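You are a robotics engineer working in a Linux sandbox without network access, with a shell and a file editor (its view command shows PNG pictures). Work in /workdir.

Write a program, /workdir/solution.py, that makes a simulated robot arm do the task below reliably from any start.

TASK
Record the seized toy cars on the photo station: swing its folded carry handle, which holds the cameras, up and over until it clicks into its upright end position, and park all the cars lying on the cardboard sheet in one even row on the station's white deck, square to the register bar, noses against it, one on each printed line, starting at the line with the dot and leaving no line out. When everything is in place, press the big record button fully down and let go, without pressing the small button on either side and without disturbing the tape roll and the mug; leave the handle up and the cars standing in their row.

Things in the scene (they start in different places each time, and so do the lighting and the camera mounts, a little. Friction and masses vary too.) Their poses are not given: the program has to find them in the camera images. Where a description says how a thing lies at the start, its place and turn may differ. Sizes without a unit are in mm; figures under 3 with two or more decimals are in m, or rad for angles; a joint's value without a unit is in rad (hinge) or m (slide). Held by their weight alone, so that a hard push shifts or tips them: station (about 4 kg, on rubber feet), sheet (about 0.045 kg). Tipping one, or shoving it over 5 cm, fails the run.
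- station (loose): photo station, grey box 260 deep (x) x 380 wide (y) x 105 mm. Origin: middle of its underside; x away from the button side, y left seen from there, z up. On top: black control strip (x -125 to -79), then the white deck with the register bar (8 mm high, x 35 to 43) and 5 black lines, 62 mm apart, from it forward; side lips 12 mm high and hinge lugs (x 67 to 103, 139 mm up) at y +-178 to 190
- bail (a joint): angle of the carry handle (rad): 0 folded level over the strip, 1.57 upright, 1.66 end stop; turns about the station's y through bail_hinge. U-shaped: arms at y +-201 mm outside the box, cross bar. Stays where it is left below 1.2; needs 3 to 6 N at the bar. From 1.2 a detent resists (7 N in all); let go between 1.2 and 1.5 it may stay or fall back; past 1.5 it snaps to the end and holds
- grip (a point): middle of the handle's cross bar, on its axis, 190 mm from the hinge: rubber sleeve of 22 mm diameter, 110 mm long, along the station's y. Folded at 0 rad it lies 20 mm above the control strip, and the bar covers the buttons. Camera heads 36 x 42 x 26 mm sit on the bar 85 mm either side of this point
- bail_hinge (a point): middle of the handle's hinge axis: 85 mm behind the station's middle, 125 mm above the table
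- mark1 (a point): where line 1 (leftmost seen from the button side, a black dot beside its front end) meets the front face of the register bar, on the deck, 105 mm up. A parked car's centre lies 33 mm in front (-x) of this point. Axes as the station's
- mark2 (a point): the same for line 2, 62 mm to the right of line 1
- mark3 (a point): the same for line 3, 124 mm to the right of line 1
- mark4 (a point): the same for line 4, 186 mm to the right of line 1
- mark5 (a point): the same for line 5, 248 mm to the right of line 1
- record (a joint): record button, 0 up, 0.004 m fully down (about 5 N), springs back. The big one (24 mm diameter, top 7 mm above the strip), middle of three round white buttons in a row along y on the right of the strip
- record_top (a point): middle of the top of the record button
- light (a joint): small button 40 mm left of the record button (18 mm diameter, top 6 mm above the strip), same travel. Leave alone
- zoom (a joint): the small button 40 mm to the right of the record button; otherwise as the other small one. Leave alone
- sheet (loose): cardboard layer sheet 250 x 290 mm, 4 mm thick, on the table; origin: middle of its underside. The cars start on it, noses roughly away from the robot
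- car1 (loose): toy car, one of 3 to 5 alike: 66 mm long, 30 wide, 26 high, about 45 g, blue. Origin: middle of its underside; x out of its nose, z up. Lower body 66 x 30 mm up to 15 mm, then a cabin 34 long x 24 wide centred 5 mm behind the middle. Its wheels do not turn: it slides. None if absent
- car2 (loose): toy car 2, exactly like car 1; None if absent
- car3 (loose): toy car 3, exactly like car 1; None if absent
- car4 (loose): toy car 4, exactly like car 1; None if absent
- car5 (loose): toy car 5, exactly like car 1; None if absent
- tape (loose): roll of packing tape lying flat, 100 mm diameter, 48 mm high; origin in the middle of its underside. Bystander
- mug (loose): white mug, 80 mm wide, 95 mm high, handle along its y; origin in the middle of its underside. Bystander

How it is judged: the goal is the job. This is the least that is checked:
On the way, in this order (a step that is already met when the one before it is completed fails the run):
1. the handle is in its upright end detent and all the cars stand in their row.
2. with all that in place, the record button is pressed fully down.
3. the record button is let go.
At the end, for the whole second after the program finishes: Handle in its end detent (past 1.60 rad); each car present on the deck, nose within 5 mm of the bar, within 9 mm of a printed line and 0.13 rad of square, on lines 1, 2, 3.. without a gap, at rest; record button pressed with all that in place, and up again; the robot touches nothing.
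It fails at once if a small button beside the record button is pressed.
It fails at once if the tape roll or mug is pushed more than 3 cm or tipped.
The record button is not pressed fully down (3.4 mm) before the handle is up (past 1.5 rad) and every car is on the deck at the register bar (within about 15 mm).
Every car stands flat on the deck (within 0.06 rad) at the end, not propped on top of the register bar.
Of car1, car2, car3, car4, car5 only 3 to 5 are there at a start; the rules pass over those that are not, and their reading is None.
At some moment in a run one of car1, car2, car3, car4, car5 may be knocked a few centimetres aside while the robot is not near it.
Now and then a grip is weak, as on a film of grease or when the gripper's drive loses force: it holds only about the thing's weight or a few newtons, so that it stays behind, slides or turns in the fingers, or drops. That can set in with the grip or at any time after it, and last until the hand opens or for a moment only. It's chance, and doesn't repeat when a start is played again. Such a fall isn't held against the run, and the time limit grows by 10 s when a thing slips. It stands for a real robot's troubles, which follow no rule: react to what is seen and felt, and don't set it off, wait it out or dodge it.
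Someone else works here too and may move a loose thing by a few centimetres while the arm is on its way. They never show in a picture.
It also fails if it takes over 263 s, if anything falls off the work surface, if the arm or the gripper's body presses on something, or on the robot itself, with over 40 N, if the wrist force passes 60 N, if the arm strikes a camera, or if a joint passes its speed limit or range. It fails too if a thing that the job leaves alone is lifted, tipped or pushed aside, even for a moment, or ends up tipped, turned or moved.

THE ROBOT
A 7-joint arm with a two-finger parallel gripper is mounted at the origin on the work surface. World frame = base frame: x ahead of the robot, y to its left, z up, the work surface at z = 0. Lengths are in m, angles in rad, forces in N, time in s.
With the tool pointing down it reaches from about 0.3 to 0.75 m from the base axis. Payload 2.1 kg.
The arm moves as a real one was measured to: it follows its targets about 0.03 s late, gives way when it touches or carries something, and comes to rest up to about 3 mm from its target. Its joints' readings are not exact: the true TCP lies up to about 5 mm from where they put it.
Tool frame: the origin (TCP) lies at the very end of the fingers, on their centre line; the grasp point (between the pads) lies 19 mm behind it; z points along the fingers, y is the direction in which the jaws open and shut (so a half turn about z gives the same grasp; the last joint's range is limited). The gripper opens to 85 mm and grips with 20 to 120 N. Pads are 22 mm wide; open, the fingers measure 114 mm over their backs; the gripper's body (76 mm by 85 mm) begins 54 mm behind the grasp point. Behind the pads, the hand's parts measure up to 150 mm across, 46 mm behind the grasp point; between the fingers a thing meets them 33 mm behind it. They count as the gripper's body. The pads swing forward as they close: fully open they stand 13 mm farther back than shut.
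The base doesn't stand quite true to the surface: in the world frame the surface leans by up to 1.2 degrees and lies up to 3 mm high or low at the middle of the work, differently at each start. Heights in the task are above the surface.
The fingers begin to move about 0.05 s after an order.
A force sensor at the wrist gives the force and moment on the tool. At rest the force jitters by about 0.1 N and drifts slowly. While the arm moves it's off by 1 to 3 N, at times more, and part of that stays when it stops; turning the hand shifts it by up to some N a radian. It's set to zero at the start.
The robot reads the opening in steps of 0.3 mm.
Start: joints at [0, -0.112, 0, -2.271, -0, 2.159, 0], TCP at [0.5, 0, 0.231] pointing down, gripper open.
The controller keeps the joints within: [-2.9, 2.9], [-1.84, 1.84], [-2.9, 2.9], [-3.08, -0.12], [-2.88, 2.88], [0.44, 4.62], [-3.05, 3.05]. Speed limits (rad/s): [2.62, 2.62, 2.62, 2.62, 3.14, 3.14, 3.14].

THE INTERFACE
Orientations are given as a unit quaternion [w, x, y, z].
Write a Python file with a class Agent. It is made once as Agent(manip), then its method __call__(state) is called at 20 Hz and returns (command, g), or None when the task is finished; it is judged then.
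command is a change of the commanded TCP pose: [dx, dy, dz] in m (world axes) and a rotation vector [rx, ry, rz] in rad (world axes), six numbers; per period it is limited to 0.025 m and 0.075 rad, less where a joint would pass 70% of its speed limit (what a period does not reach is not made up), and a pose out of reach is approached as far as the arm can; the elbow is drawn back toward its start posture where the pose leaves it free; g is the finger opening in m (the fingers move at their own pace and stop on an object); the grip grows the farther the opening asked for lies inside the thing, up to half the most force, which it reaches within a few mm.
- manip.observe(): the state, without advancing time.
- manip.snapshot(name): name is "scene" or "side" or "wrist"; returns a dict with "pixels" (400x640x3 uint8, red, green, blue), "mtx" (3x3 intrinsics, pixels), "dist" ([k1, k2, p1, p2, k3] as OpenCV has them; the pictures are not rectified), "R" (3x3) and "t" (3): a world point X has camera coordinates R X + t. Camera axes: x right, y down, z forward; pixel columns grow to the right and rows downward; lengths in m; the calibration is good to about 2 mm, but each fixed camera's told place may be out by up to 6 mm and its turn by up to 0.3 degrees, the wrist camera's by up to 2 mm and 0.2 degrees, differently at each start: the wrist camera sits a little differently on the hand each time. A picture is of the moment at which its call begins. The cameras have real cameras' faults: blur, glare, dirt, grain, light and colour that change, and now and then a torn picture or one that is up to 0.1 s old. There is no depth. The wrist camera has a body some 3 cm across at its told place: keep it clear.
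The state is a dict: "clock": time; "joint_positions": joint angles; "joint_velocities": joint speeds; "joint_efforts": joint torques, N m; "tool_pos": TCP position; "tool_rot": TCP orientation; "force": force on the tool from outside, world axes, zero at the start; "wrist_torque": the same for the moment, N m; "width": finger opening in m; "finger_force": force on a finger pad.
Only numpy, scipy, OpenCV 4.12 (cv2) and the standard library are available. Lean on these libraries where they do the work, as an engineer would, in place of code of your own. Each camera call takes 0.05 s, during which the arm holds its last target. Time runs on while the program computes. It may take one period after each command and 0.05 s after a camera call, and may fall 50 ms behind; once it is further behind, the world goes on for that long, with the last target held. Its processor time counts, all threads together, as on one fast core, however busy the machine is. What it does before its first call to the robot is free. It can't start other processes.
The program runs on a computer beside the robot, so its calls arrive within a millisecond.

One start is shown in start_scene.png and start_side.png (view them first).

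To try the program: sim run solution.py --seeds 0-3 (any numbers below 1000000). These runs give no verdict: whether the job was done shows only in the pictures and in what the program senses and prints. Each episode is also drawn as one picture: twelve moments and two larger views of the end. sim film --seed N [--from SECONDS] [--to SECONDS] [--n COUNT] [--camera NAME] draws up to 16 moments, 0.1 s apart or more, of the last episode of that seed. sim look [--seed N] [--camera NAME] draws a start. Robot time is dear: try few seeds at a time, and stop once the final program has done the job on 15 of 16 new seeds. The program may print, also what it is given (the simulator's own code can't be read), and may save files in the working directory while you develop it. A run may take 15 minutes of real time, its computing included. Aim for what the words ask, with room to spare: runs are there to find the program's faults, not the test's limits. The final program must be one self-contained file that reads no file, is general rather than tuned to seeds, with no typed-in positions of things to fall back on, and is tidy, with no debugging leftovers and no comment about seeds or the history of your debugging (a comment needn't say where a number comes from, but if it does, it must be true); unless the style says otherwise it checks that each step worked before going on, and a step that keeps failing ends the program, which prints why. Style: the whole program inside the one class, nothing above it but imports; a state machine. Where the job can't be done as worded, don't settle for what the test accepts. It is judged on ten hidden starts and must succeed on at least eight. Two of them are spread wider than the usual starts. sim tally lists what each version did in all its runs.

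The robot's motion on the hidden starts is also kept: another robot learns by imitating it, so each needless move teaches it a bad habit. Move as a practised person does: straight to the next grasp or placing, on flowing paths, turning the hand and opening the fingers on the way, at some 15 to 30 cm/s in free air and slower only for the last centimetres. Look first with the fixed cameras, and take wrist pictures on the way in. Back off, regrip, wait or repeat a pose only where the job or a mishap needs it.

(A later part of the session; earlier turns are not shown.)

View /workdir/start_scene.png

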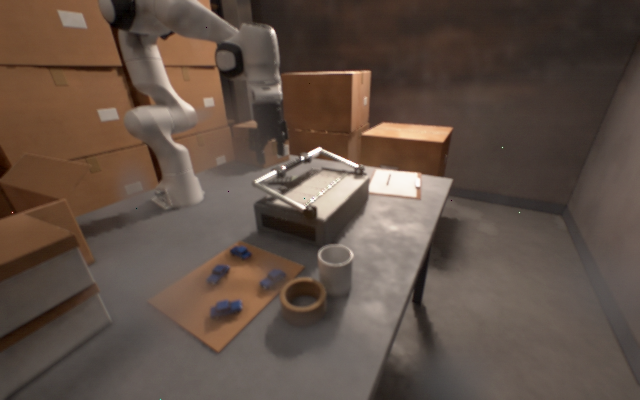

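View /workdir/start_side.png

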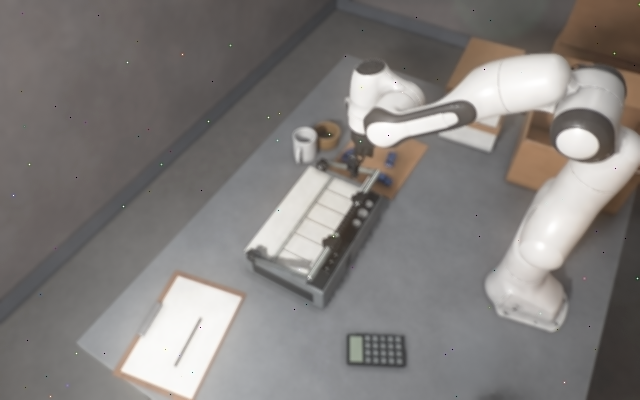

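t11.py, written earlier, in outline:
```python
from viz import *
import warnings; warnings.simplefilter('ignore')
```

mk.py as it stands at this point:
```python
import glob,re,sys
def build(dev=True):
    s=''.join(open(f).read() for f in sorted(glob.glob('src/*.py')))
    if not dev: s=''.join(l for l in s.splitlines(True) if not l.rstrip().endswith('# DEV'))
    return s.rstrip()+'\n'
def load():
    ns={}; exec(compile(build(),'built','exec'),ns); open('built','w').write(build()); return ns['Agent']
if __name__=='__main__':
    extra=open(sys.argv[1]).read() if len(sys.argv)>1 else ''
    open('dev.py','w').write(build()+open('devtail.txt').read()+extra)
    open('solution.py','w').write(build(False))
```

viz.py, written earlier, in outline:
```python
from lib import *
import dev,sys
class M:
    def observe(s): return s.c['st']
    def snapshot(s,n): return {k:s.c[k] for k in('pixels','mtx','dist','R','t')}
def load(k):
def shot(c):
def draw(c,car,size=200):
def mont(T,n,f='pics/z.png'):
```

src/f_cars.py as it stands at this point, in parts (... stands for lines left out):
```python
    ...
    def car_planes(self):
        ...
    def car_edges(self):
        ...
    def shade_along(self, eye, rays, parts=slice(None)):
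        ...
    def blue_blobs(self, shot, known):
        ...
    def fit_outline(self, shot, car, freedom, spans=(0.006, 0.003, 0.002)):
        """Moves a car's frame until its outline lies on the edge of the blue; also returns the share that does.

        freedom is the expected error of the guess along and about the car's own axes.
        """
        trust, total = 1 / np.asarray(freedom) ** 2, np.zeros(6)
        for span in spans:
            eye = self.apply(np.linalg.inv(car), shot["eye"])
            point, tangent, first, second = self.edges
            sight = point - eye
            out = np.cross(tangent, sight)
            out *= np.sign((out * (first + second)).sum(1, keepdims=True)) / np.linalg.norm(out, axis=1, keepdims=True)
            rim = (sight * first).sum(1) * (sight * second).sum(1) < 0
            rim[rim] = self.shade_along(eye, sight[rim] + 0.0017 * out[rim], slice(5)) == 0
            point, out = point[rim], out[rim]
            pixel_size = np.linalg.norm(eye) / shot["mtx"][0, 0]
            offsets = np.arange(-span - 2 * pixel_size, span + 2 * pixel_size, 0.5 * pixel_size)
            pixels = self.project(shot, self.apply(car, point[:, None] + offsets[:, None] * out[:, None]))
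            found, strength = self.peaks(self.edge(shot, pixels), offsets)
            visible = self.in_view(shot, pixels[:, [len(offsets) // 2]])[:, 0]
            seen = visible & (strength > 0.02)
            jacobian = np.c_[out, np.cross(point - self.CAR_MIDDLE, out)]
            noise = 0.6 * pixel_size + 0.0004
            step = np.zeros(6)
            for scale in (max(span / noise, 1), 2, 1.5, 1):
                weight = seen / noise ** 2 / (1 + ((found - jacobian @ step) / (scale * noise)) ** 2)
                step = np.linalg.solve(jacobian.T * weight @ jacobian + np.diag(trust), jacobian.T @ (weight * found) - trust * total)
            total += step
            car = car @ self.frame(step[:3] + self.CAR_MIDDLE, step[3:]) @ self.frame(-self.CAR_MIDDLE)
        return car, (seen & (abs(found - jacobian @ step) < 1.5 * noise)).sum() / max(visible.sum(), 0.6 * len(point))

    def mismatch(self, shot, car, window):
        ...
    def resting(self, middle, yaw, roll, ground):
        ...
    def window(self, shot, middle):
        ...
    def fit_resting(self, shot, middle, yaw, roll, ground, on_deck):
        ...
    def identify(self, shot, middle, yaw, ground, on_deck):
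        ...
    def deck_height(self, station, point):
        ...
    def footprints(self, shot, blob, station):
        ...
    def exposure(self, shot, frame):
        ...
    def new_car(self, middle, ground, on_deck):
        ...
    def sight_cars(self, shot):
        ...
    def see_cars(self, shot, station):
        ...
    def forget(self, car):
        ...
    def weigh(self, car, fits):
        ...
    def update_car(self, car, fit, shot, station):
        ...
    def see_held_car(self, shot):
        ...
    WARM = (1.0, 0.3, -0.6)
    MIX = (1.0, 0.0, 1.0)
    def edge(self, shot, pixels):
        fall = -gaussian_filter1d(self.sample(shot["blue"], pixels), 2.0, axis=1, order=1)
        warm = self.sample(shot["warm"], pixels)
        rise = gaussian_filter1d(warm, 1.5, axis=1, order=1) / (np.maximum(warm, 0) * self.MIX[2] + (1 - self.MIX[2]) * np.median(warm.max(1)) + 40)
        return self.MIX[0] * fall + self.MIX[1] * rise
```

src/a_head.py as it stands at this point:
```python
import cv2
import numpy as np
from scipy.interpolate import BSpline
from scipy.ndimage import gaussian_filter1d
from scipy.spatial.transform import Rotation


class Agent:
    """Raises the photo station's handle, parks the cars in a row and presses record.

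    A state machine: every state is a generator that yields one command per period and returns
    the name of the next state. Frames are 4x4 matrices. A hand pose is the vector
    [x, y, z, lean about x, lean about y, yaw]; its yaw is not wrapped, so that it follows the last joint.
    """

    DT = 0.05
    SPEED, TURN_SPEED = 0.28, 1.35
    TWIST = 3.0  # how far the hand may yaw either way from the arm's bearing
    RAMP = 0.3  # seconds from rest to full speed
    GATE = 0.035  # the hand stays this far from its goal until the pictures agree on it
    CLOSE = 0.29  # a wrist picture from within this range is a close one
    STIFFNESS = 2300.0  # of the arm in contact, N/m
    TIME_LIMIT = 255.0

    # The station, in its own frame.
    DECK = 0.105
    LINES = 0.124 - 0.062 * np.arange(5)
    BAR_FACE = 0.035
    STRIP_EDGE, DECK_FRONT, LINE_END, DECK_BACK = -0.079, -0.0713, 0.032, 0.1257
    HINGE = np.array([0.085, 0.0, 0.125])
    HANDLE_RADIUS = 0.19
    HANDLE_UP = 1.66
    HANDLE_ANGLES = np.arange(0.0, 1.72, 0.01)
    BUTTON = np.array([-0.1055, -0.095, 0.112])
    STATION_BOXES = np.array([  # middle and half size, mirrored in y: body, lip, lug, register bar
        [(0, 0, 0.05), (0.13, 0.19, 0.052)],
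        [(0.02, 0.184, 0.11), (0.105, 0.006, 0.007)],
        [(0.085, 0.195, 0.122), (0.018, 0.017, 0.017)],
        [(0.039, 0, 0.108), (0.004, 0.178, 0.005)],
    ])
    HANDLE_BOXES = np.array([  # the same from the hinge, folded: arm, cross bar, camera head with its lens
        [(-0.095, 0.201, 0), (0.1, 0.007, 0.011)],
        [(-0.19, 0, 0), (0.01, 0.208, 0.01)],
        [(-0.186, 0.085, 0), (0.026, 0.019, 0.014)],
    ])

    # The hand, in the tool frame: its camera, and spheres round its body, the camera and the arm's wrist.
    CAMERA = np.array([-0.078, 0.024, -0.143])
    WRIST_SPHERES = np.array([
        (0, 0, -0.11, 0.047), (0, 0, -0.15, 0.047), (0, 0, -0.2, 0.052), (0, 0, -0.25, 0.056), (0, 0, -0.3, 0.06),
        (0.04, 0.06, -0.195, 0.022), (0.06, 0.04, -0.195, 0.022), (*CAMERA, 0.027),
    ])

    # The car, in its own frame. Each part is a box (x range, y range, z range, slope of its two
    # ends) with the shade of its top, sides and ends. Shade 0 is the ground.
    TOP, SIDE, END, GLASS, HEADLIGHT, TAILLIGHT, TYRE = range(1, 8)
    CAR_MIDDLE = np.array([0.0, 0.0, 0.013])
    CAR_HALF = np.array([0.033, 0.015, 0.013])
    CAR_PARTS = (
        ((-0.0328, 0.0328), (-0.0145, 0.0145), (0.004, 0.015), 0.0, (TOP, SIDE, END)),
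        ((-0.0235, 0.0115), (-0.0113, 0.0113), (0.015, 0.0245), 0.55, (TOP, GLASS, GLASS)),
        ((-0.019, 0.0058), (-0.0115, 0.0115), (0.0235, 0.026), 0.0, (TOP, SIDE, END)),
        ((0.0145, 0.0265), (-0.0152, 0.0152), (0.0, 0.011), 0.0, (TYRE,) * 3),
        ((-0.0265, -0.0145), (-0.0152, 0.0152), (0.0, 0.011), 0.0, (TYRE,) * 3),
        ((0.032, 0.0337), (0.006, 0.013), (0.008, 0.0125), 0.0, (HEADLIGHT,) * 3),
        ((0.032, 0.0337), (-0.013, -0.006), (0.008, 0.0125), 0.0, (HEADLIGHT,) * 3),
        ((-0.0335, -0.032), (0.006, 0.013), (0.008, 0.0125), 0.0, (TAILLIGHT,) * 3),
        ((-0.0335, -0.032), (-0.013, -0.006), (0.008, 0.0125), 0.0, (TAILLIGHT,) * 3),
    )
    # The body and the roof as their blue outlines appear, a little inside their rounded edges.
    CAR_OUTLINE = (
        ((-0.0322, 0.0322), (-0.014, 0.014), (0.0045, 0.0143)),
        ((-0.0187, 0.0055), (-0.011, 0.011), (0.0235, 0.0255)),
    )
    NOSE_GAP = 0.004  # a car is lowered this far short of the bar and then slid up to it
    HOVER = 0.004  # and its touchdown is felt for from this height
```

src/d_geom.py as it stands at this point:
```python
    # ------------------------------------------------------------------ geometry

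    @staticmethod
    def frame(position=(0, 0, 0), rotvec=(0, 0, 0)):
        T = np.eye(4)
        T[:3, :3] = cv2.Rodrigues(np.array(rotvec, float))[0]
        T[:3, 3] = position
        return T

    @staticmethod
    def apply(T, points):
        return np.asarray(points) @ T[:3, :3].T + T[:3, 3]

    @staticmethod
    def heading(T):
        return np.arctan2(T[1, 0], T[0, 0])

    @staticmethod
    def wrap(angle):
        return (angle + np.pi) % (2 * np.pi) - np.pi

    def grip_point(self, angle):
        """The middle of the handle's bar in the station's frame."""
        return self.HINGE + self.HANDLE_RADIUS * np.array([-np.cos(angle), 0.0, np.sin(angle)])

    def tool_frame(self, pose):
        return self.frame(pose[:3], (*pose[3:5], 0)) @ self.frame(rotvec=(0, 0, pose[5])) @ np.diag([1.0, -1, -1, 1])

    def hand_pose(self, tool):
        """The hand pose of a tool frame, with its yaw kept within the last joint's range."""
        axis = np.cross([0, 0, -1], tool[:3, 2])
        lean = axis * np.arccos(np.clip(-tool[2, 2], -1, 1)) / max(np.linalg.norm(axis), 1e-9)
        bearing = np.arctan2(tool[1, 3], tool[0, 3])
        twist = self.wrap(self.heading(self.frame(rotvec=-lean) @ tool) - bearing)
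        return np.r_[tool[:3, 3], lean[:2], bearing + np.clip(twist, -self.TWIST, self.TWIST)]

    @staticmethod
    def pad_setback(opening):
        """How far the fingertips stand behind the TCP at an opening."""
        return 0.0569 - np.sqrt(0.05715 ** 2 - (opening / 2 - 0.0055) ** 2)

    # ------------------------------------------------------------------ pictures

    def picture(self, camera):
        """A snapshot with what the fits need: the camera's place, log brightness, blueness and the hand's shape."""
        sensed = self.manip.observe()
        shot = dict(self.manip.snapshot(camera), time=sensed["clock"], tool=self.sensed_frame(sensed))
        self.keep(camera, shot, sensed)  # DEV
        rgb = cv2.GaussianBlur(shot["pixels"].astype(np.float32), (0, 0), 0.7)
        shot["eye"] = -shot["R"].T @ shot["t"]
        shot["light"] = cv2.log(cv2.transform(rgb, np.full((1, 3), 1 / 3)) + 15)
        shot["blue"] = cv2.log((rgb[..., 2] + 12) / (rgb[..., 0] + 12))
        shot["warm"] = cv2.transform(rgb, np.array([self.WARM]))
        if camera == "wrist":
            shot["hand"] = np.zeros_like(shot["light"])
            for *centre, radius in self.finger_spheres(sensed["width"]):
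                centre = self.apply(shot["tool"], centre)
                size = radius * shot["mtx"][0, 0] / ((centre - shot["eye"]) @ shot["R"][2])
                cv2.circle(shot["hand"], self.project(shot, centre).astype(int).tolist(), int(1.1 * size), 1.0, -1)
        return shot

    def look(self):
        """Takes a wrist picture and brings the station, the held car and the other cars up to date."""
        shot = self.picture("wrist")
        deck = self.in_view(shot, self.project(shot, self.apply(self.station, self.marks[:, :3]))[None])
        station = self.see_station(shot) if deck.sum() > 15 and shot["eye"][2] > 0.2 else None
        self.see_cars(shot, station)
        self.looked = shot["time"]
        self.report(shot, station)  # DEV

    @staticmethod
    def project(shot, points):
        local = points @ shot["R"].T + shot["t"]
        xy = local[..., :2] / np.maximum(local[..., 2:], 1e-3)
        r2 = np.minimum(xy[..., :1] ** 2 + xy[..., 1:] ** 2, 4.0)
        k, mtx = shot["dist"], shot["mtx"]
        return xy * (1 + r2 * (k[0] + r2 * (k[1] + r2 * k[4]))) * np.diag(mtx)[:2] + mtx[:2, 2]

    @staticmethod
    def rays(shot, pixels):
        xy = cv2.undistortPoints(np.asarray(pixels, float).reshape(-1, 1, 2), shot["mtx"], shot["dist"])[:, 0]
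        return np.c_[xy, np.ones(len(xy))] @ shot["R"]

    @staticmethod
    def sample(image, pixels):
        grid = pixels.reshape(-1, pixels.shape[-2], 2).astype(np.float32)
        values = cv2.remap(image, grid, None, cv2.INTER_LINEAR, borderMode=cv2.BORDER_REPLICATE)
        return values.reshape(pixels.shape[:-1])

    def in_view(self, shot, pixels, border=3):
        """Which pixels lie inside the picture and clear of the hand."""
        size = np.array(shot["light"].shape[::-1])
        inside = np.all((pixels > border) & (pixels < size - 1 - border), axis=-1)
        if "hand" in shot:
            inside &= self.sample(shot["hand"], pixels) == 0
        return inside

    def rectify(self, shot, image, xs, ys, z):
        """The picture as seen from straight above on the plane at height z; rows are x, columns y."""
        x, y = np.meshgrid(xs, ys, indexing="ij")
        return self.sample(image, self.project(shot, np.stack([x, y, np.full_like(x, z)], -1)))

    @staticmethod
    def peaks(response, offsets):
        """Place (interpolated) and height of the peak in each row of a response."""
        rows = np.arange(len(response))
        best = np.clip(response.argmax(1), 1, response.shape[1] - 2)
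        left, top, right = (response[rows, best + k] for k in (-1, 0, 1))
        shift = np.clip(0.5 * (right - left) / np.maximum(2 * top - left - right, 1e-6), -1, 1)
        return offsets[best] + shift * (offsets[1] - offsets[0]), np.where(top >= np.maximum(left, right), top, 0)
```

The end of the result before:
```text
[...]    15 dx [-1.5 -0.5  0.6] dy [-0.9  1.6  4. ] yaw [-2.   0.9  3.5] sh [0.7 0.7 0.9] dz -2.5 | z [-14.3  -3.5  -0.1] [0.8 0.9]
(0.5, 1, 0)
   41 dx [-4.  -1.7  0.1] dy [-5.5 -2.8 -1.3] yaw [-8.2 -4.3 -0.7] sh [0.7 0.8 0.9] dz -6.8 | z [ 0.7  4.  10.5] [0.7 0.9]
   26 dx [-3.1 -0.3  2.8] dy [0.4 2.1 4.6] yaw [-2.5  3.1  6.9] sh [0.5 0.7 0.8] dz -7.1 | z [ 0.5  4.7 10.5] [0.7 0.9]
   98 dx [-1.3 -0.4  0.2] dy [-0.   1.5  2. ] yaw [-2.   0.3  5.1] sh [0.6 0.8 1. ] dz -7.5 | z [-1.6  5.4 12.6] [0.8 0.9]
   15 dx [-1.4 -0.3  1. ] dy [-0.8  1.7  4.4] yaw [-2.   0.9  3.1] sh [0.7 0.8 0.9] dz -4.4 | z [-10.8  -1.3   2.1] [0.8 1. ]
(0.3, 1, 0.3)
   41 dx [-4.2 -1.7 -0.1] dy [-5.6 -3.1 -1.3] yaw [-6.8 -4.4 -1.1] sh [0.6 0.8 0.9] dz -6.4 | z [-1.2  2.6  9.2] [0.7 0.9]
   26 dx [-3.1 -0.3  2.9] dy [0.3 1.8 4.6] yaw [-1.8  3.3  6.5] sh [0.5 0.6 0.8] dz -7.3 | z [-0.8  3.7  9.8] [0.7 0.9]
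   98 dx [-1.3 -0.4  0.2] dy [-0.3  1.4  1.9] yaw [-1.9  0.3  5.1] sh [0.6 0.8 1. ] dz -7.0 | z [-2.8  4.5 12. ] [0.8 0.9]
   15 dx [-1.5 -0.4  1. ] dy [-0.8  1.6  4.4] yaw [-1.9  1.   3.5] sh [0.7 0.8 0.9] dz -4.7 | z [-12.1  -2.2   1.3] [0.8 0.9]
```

```bash
cd /workdir; cat > t12.py <<'E'
from t11 import *
a.MIX=(0,1,0); T=[]
for d in D:
    for s,W,F,slot in [d[i] for i in np.linspace(0,len(d)-1,6).astype(int)]:
        m=a.apply(F,a.CAR_MIDDLE); f=a.fit_resting(s,m,a.heading(F),0,F[2,3],True); p=np.linalg.inv(F)@f['frame']
        car=f['frame']; mm=a.project(s,m); h=.046*360/((m-s['eye'])@s['R'][2]); size=310
        st=np.linspace(-h,h,size); px=np.stack(np.meshgrid(st,st),-1)+mm; im=cv2.remap(s['pixels'],px.astype(np.float32),None,cv2.INTER_CUBIC)
        eye=a.apply(np.linalg.inv(car),s['eye']); point,tangent,first,second=a.edges; sight=point-eye; out=np.cross(tangent,sight); out*=np.sign((out*(first+second)).sum(1,keepdims=True))/np.linalg.norm(out,axis=1,keepdims=True)
        rim=(sight*first).sum(1)*(sight*second).sum(1)<0; rim[rim]=a.shade_along(eye,sight[rim]+.0017*out[rim],slice(5))==0
        for G,col in((F,(255,0,0)),(car,(0,255,0))):
            for q in (a.project(s,a.apply(G,point[rim]))-mm+h)/(2*h)*size: cv2.circle(im,(int(q[0]),int(q[1])),1,col,-1)
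        cv2.putText(im,f"{s['time']:.1f} {p[0,3]*1e3:.1f} {p[1,3]*1e3:.1f} {a.heading(p):.2f} {f['share']:.2f}",(3,15),0,.5,(255,0,255)); T.append(im)
mont(T,6)
E
python3 t12.py
```

View /workdir/pics/z.png

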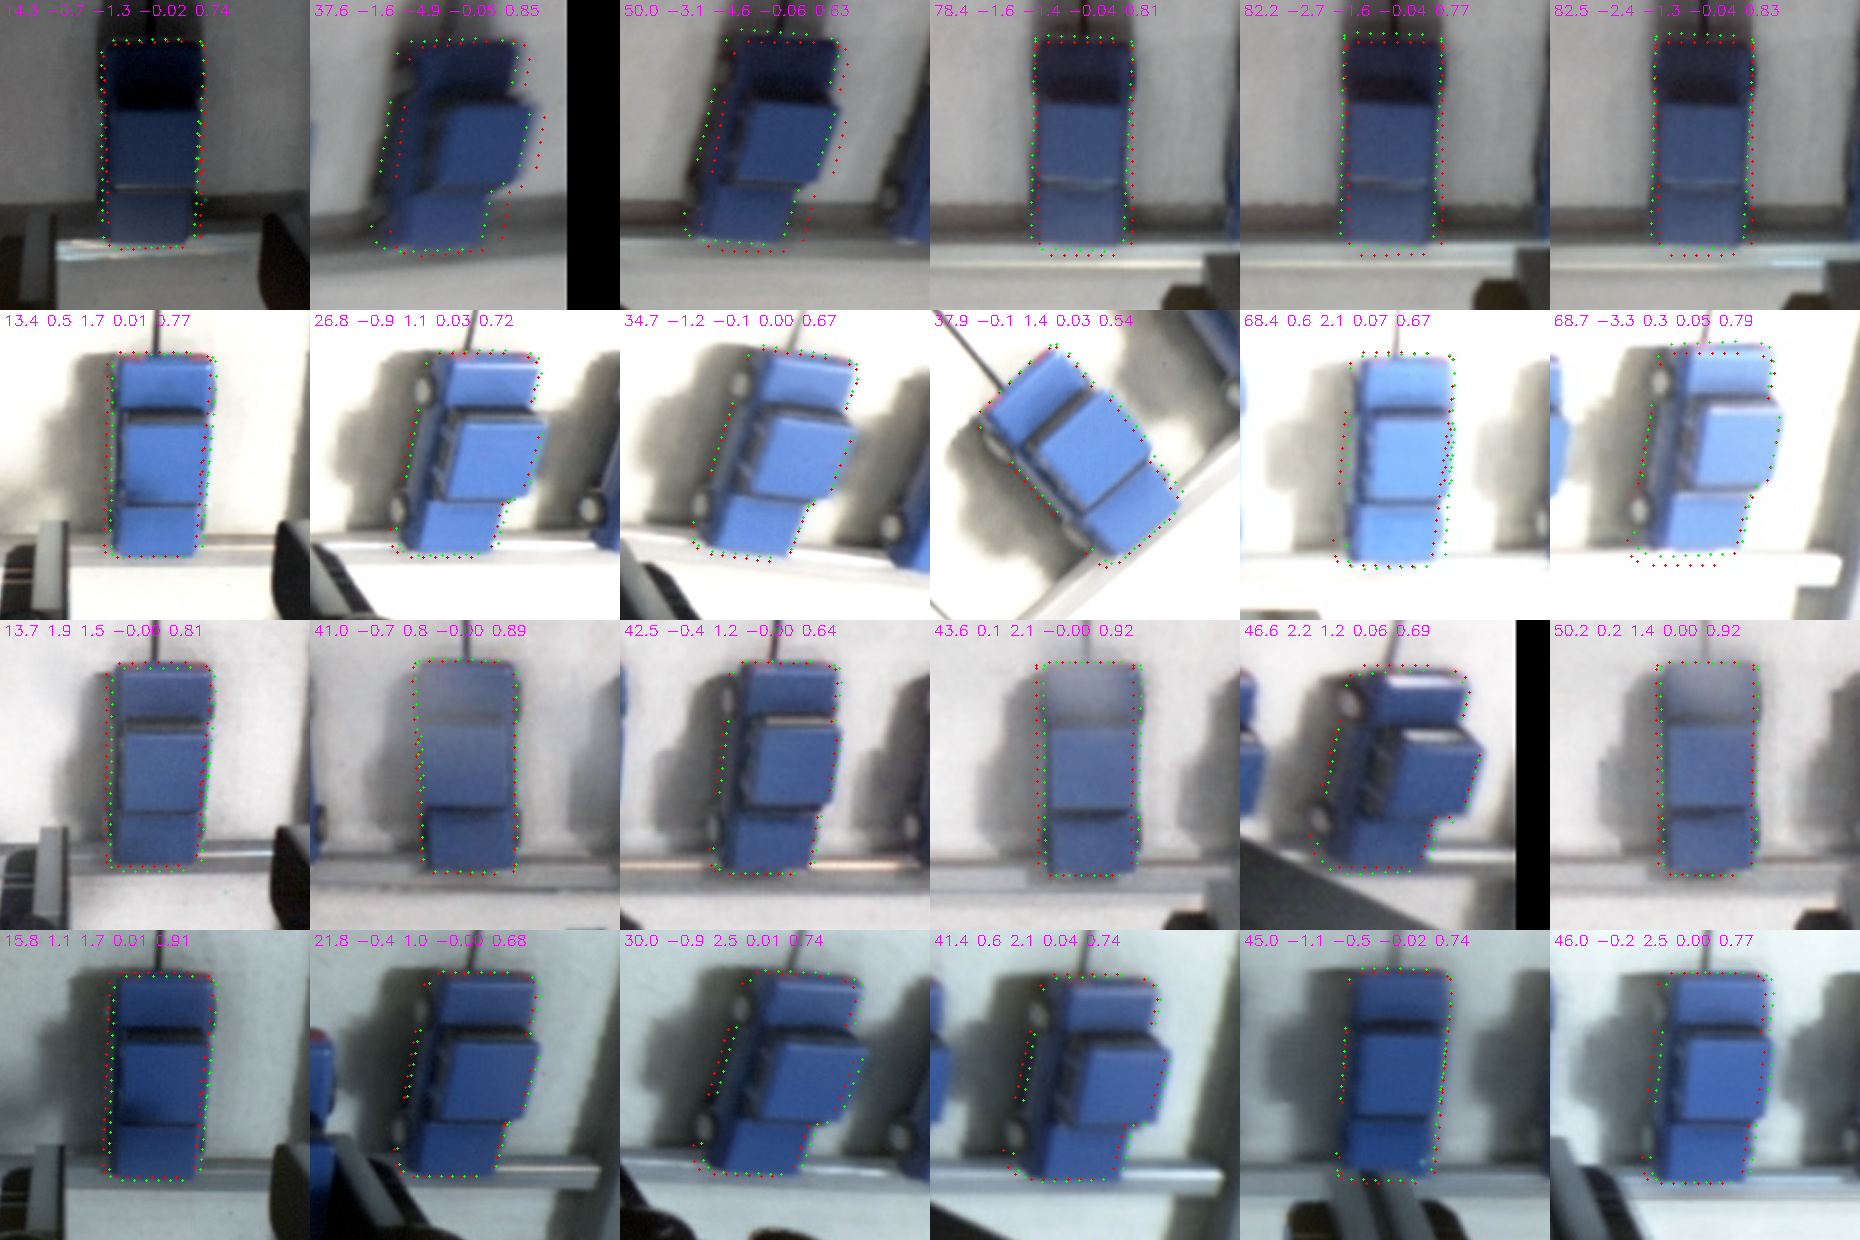

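```bash
cd /workdir; python3 - <<'E'
s=open('src/f_cars.py').read()
s=s.replace("weight = seen / noise ** 2 / (1 + ((found - jacobian @ step) / (scale * noise)) ** 2)\n","weight = seen * strength / (strength + self.HALF) / noise ** 2 / (1 + ((found - jacobian @ step) / (scale * noise)) ** 2)\n")
s=s.replace("    MIX =","    HALF = 0.08\n    MIX =")
open('src/f_cars.py','w').write(s)
E
python3 mk.py; cat > t13.py <<'E'
from t11 import *
from multiprocessing import Pool
D=[d[::max(len(d)//25,1)] for d in D]; S=[s[::max(len(s)//25,1)] for s in S]
touch=[3.2+1.8,5.1+2.9,6.9+4.5,.3+1.9]
def setp(p):
    a.CAR_OUTLINE=(((-p[0],p[0]),(-p[1],p[1]),(p[2],p[3])),((p[4],p[5]),(-p[6],p[6]),(.0235,p[7]))); a.edges=a.car_edges(); a.MIX=(p[8],1,p[9]); a.HALF=p[10]; a.WARM=(1.,p[11],p[12])
def cost(p,v=False):
    setp(p); rng=np.random.default_rng(0); J=0
    for d,sh in zip(D,S):
        for s in [x[0] for x in d+sh]: s['warm']=cv2.transform(s.setdefault('rgb',cv2.GaussianBlur(s['pixels'].astype(np.float32),(0,0),.7)),np.array([a.WARM]))
        E=[];Z=[]
        for s,W,F,slot in d:
            m=a.apply(F,a.CAR_MIDDLE); f=a.fit_resting(s,m+np.r_[rng.normal(0,.0015,2),0],a.heading(F)+rng.normal(0,.04),0,F[2,3],True)
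            q=np.linalg.inv(F)@f['frame']; g,_=a.fit_outline(s,f['frame'],(.02,.02,.02,1e-5,1e-5,.5),(.002,))
            E.append((q[0,3]*1e3,q[1,3]*1e3,a.heading(q)*50,f['share'],(g[2,3]-F[2,3])*1e3,slot))
        for s,x in sh:
            f=a.fit_resting(s,x['middle'],x['yaw'],0,x['ground'],False); Z.append((f['ground']*1e3,f['share']))
        E=np.array(E);Z=np.array(Z); R=E[:,:3].copy()
        for k in range(5):
            if (E[:,5]==k).any(): R[E[:,5]==k]-=np.median(R[E[:,5]==k],0)
        J+=abs(R).mean(0).sum()+.4*abs(np.median(E[:,4]))+.3*abs(Z[:,0]-np.median(Z[:,0])).mean()+6*(2-E[:,3].mean()-Z[:,1].mean())
        if v: print(np.median(E[:,:5],0),abs(R).mean(0),np.percentile(E[:,3],5),np.percentile(Z[:,0],[10,50,90]),np.percentile(Z[:,1],[5,50]))
    return J
p=np.array([.0322,.014,.0045,.0143,-.0187,.0055,.011,.0255,.3,.1,.08,.3,-.6]); st=np.array([4e-4,4e-4,1e-3,6e-4,1e-3,1e-3,4e-4,5e-4,.2,.15,.04,.2,.15])
best=cost(p,True); print(best)
with Pool(4) as P:
  for it in range(9):
    C=[p+sg*st*np.eye(13)[i] for i in range(13) for sg in(1,-1)]; C=[np.r_[c[:8],np.maximum(c[8:11],0),c[11:]] for c in C]; J=np.array(P.map(cost,C))
    o=np.argsort(J)[:6]; C2=[p+sum(C[i]-p for i in o[:n] if J[i]<best) for n in(1,2,4,6)]; J2=P.map(cost,C2)
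    if min(J2)<best: best=min(J2); p=C2[int(np.argmin(J2))]
    else: st*=.6
    print(it,best,list(np.round(p,4).tolist()),flush=True)
cost(p,True)
E
OMP_NUM_THREADS=1 OPENBLAS_NUM_THREADS=1 python3 t13.py
```

```text
[-1.96 -3.12 -2.28  0.78 -4.69] [0.88 1.17 0.39] 0.6153846153846154 [0.67 3.38 9.28] [0.75 0.9 ]
[-0.36  1.22  0.98  0.72 -5.15] [0.95 0.81 0.62] 0.6234917043740573 [0.98 4.54 9.62] [0.73 0.89]
[-0.37  1.09 -0.3   0.79 -5.39] [0.28 0.36 0.29] 0.6261248185776488 [ 0.17  5.36 10.25] [0.75 0.92]
[-0.39  1.64  0.3   0.77 -1.65] [0.49 0.87 0.5 ] 0.7157219973009447 [-10.05  -1.72   0.94] [0.84 0.92]
25.959642579613707
0 19.426279255401287 [0.0318, 0.0136, 0.0055, 0.0137, -0.0187, 0.0055, 0.011, 0.0255, 0.3, 0.1, 0.08, 0.3, -0.6]
1 16.74991018364786 [0.0318, 0.0132, 0.0065, 0.0137, -0.0187, 0.0055, 0.011, 0.0255, 0.3, 0.1, 0.08, 0.1, -0.75]
2 15.608398535133288 [0.0318, 0.0136, 0.0065, 0.0137, -0.0187, 0.0055, 0.011, 0.0255, 0.3, 0.1, 0.08, 0.1, -0.75]
3 15.577444256878321 [0.0318, 0.0136, 0.0065, 0.0137, -0.0187, 0.0055, 0.011, 0.0255, 0.3, 0.0, 0.08, 0.1, -0.75]
4 15.468190415451383 [0.0318, 0.0136, 0.0065, 0.0137, -0.0187, 0.0055, 0.011, 0.026, 0.3, 0.0, 0.08, 0.1, -0.75]
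5 15.18637391012857 [0.0318, 0.0136, 0.0065, 0.0137, -0.0187, 0.0045, 0.011, 0.026, 0.3, 0.0, 0.12, 0.1, -0.75]
6 15.168895094713191 [0.0318, 0.0136, 0.0065, 0.0137, -0.0187, 0.0045, 0.011, 0.026, 0.3, 0.0, 0.16, 0.1, -0.75]
7 15.01325922704083 [0.0318, 0.0136, 0.0065, 0.0137, -0.0187, 0.0045, 0.011, 0.026, 0.3, 0.0, 0.2, 0.1, -0.75]
8 14.88534705471624 [0.0318, 0.0136, 0.0065, 0.0137, -0.0187, 0.0045, 0.011, 0.026, 0.3, 0.0, 0.24, 0.1, -0.75]
[-2.05 -2.58 -2.57  1.   -1.64] [0.82 1.12 0.42] 0.8928571428571429 [ 5.9  10.03 14.5 ] [0.94 0.99]
[-0.1   1.55  0.9   0.96 -1.91] [1.08 0.7  0.58] 0.8961916461916462 [ 5.22  8.74 13.62] [0.89 0.98]
[-0.78  1.18 -0.06  0.96 -0.11] [0.26 0.37 0.21] 0.8761904761904762 [ 5.11 10.4  15.07] [0.89 0.98]
[0.17 1.83 0.52 1.   2.59] [0.59 0.81 0.58] 0.897953216374269 [-2.66  3.9   6.24] [0.91 1.  ]
```

```bash
cd /workdir; python3 - <<'E'
s=open('src/a_head.py').read()
s=s.replace("((-0.0322, 0.0322), (-0.014, 0.014), (0.0045, 0.0143))","((-0.032, 0.032), (-0.0136, 0.0136), (0.0065, 0.0137))").replace("((-0.0187, 0.0055), (-0.011, 0.011), (0.0235, 0.0255))","((-0.0187, 0.0045), (-0.011, 0.011), (0.0235, 0.026))").replace("as their blue outlines appear","as their outlines appear")
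open('src/a_head.py','w').write(s)
s=open('src/f_cars.py').read()
s=s[:s.index("    WARM = (")]
s=s.replace('''            found, strength = self.peaks(self.edge(shot, pixels), offsets)
''','''            warm = self.sample(shot["warm"], pixels)
            edge = (gaussian_filter1d(warm, 1.5, axis=1, order=1) / (max(np.median(warm.max(1)), 0) + 40)
                    - 0.3 * gaussian_filter1d(self.sample(shot["blue"], pixels), 2.0, axis=1, order=1))
            found, strength = self.peaks(edge, offsets)
''').replace("weight = seen * strength / (strength + self.HALF) / noise ** 2 /","weight = seen * 3 * strength / (strength + 0.2) / noise ** 2 /").replace("lies on the edge of the blue;","lies on the car's edge in the picture;")
s=s.replace('''            point, out = point[rim], out[rim]
''','''            if rim.sum() < 8:
                return car, 0.0
            point, out = point[rim], out[rim]
''')
open('src/f_cars.py','w').write(s)
s=open('src/d_geom.py').read()
s=s.replace("np.array([self.WARM]))","np.array([[1.0, 0.1, -0.75]]))  # a car is darker here than any ground")
open('src/d_geom.py','w').write(s)
E
python3 mk.py; cat > t14.py <<'E'
from viz import *
np.set_printoptions(precision=1)
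for k in (1,2,3):
    log,pics=load(k); last=-9
    for c in pics:
        if c.get('held') is not None and c['time']<45:
            s=shot(c); b=s['tool']@c['held']['in_hand']; f,sh=a.fit_outline(s,b,(.005,.003,.005,.01,.1,.1)); d=np.linalg.inv(b)@f
            if c['time']-last>2: print()
            last=c['time']; print(f"[{d[0,3]*1e3:.0f} {d[1,3]*1e3:.0f} {d[2,3]*1e3:.0f} p{-d[2,0]:.2f} y{d[1,0]:.2f} s{sh:.2f}]",end='')
    print()
T=[]
for k in (0,1,2,3):
    log,pics=load(k)
    for n in('side','scene'):
        c=[c for c in pics if c['name']==n and c['time']>20][0]; s=shot(c); im=s['pixels'].copy()
        for b in a.blue_blobs(s,[]): im[b[:,1],b[:,0],1]=255
        T.append(im)
mont(T,2)
E
python3 t14.py; grep -n -A3 'view_car' runs/3.txt | head -8 | cut -c1-200; awk '$2>17.5 && $2<27' runs/2.txt | cut -c1-200 | grep -E 'look|deck'
```

View /workdir/pics/z.png

```text

[-0 1 3 p-0.05 y-0.02 s0.72][2 2 2 p-0.05 y-0.02 s0.56][3 2 1 p0.02 y-0.01 s0.72][2 2 1 p0.02 y-0.01 s0.72][2 2 2 p0.02 y-0.00 s0.67]
[-1 1 4 p0.01 y-0.01 s1.00][3 1 0 p0.03 y0.01 s0.72][1 1 2 p0.05 y0.00 s0.85][2 1 1 p0.03 y-0.00 s0.76][3 1 1 p0.06 y0.01 s0.75]
[-1 1 5 p-0.00 y-0.01 s0.77][-0 1 5 p-0.00 y-0.01 s0.80][3 2 0 p-0.08 y0.00 s0.61][0 1 4 p0.01 y-0.00 s0.71][-2 1 7 p0.02 y0.00 s0.77][0 2 4 p-0.00 y-0.00 s0.75]
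[1 1 6 p0.01 y-0.01 s0.48][-0 1 7 p0.02 y0.01 s0.63][1 0 2 p-0.02 y0.01 s0.66][2 2 3 p0.05 y-0.01 s0.60][2 2 4 p0.05 y-0.00 s0.65][1 1 5 p0.05 y-0.00 s0.50][2 1 3 p0.04 y0.01 s0.77][2 1 3 p0.04 y0.01 s0.71]
[0 0 5 p0.04 y-0.05 s0.65][1 1 4 p0.01 y-0.07 s0.60][3 1 2 p0.03 y-0.06 s0.77][4 2 2 p0.04 y-0.06 s0.77][5 2 0 p0.02 y-0.04 s0.65][3 1 3 p0.06 y-0.05 s0.65][2 1 3 p0.03 y-0.06 s0.65]

[-1 1 4 p-0.01 y-0.01 s0.94][6 4 -3 p-0.05 y-0.02 s0.68][-3 0 7 p0.01 y-0.00 s0.78][-2 0 6 p0.03 y-0.00 s0.89][-2 0 6 p0.02 y-0.00 s0.80]
[-1 1 5 p0.02 y0.00 s0.77][-2 1 6 p-0.02 y0.00 s0.68][1 1 3 p0.05 y0.02 s0.65][-2 0 6 p0.05 y0.01 s0.77][-2 0 6 p0.05 y0.01 s0.83][-3 0 7 p0.04 y0.01 s0.83][-2 1 5 p0.01 y-0.00 s0.77]
[-2 1 6 p0.02 y-0.01 s0.75][-2 -0 8 p0.04 y-0.03 s0.30][1 1 6 p0.13 y0.03 s0.56][-0 1 5 p0.03 y-0.01 s0.65][2 2 3 p0.02 y-0.01 s0.65]
[-1 1 6 p0.02 y-0.01 s0.75][-2 1 6 p0.01 y-0.02 s0.54][-1 0 5 p-0.04 y0.02 s0.50][6 3 -1 p-0.00 y-0.02 s0.57][7 4 -3 p-0.02 y-0.02 s0.57][1 1 4 p0.02 y0.01 s0.71]

[1 -0 -1 p-0.04 y-0.03 s0.81]
[-0 0 3 p-0.01 y-0.03 s0.78][4 1 -2 p-0.11 y-0.01 s0.64][0 1 3 p-0.03 y-0.02 s0.83][0 1 3 p-0.03 y-0.01 s0.83][1 1 3 p-0.03 y-0.02 s0.78]
[-1 0 4 p-0.00 y-0.01 s0.78][4 1 -2 p-0.10 y-0.01 s0.69][0 1 3 p-0.02 y-0.02 s1.00][0 1 3 p-0.02 y-0.01 s0.89][1 1 2 p-0.03 y-0.02 s0.94][0 1 2 p-0.03 y-0.01 s0.89]
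[-0 1 3 p-0.02 y-0.01 s0.83][-0 0 4 p-0.05 y-0.01 s0.71][5 0 -1 p0.00 y0.02 s0.50][1 1 3 p0.01 y-0.01 s0.88][1 1 2 p-0.03 y-0.01 s0.75]
[4 0 -2 p0.02 y-0.03 s0.84][3 0 -1 p0.02 y-0.02 s0.86][4 0 -1 p0.03 y-0.02 s0.79]
149:1 31.80 -> view_car
150-1 31.80 plan (0 0) slack 1.997 len 0.506 rooms [  3.4 128. ] goal [ 0.272 -0.112  0.147  0.     0.    -0.072]
151-2 32.15 deck 2 -1.170 -0.397 0.003 range 0.194 share 0.792
152-2 32.15 deck 0 -1.124 4.783 -0.031 range 0.243 share 0.568
--
158:1 33.73 -> view_car
159-1 33.73 plan (0 0) slack 79.343 len 0.337 rooms [109.8 113.9] goal [ 0.516  0.189  0.259  0.     0.    -0.072]
160-2 34.33 look None () 4
2 18.09 look None () 3
2 18.69 look None (( [ 503.5 -319.7   25.4] 2.450 0 0.935 1.330 - None)) 3
2 19.34 look None (( [ 520.3 -260.3   18.6] 2.435 0 0.943 0.763 - None) ( [ 677.8 -229.2   17.9] 2.620 0 1.000 1.762 S None)) 3
2 19.94 look ([554.4 181.7   7.8] -0.057 False 1.660) (( [ 678.3 -230.1   17.9] 2.602 0 0.941 1.762 S None)) 3
2 20.39 deck 0 -1.491 4.329 -0.019 range 0.281 share 0.629
2 20.39 look ([552.2 182.9   8.5] -0.035 False 1.660) () 3
2 20.59 deck 0 -1.239 1.474 0.097 range 0.263 share 0.652
2 20.59 look ([552.7 183.1   7.9] -0.038 True 1.660) () 3
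2 20.79 look ([552.5 183.2   7.7] -0.037 True 1.660) () 3
2 22.79 look ([545.5 183.8   8.6] -0.020 False 1.660) () 4
2 23.39 look ([552.9 181.7  11.3] -0.015 False 1.660) () 4
2 23.99 look None () 4
2 24.64 look None ((T [ 517.  -257.    18.7] 2.445 0 0.906 1.551 S None) ( [ 672.9 -226.3   17.9] 2.655 0 0.849 1.762 S None)) 4
2 24.84 look None ((T [ 516.8 -256.3   21.3] 2.451 0 1.000 1.551 S None) ( [ 671.2 -225.6   19.2] 2.664 0 0.870 1.762 S None)) 4
2 25.04 look None ((T [ 515.5 -255.    19.1] 2.448 0 1.000 1.551 S None) ( [ 672.6 -224.8   14.5] 2.654 0 0.739 1.762 - None)) 4
2 25.24 look None ((T [ 514.3 -254.9   18.8] 2.453 0 0.906 1.551 S None) ( [ 671.6 -219.5    7.1] 2.657 0 0.838 1.762 - None)) 4
2 26.64 look None (( [ 673.1 -218.8   10. ] 2.686 0 0.784 1.762 S None)) 3
```

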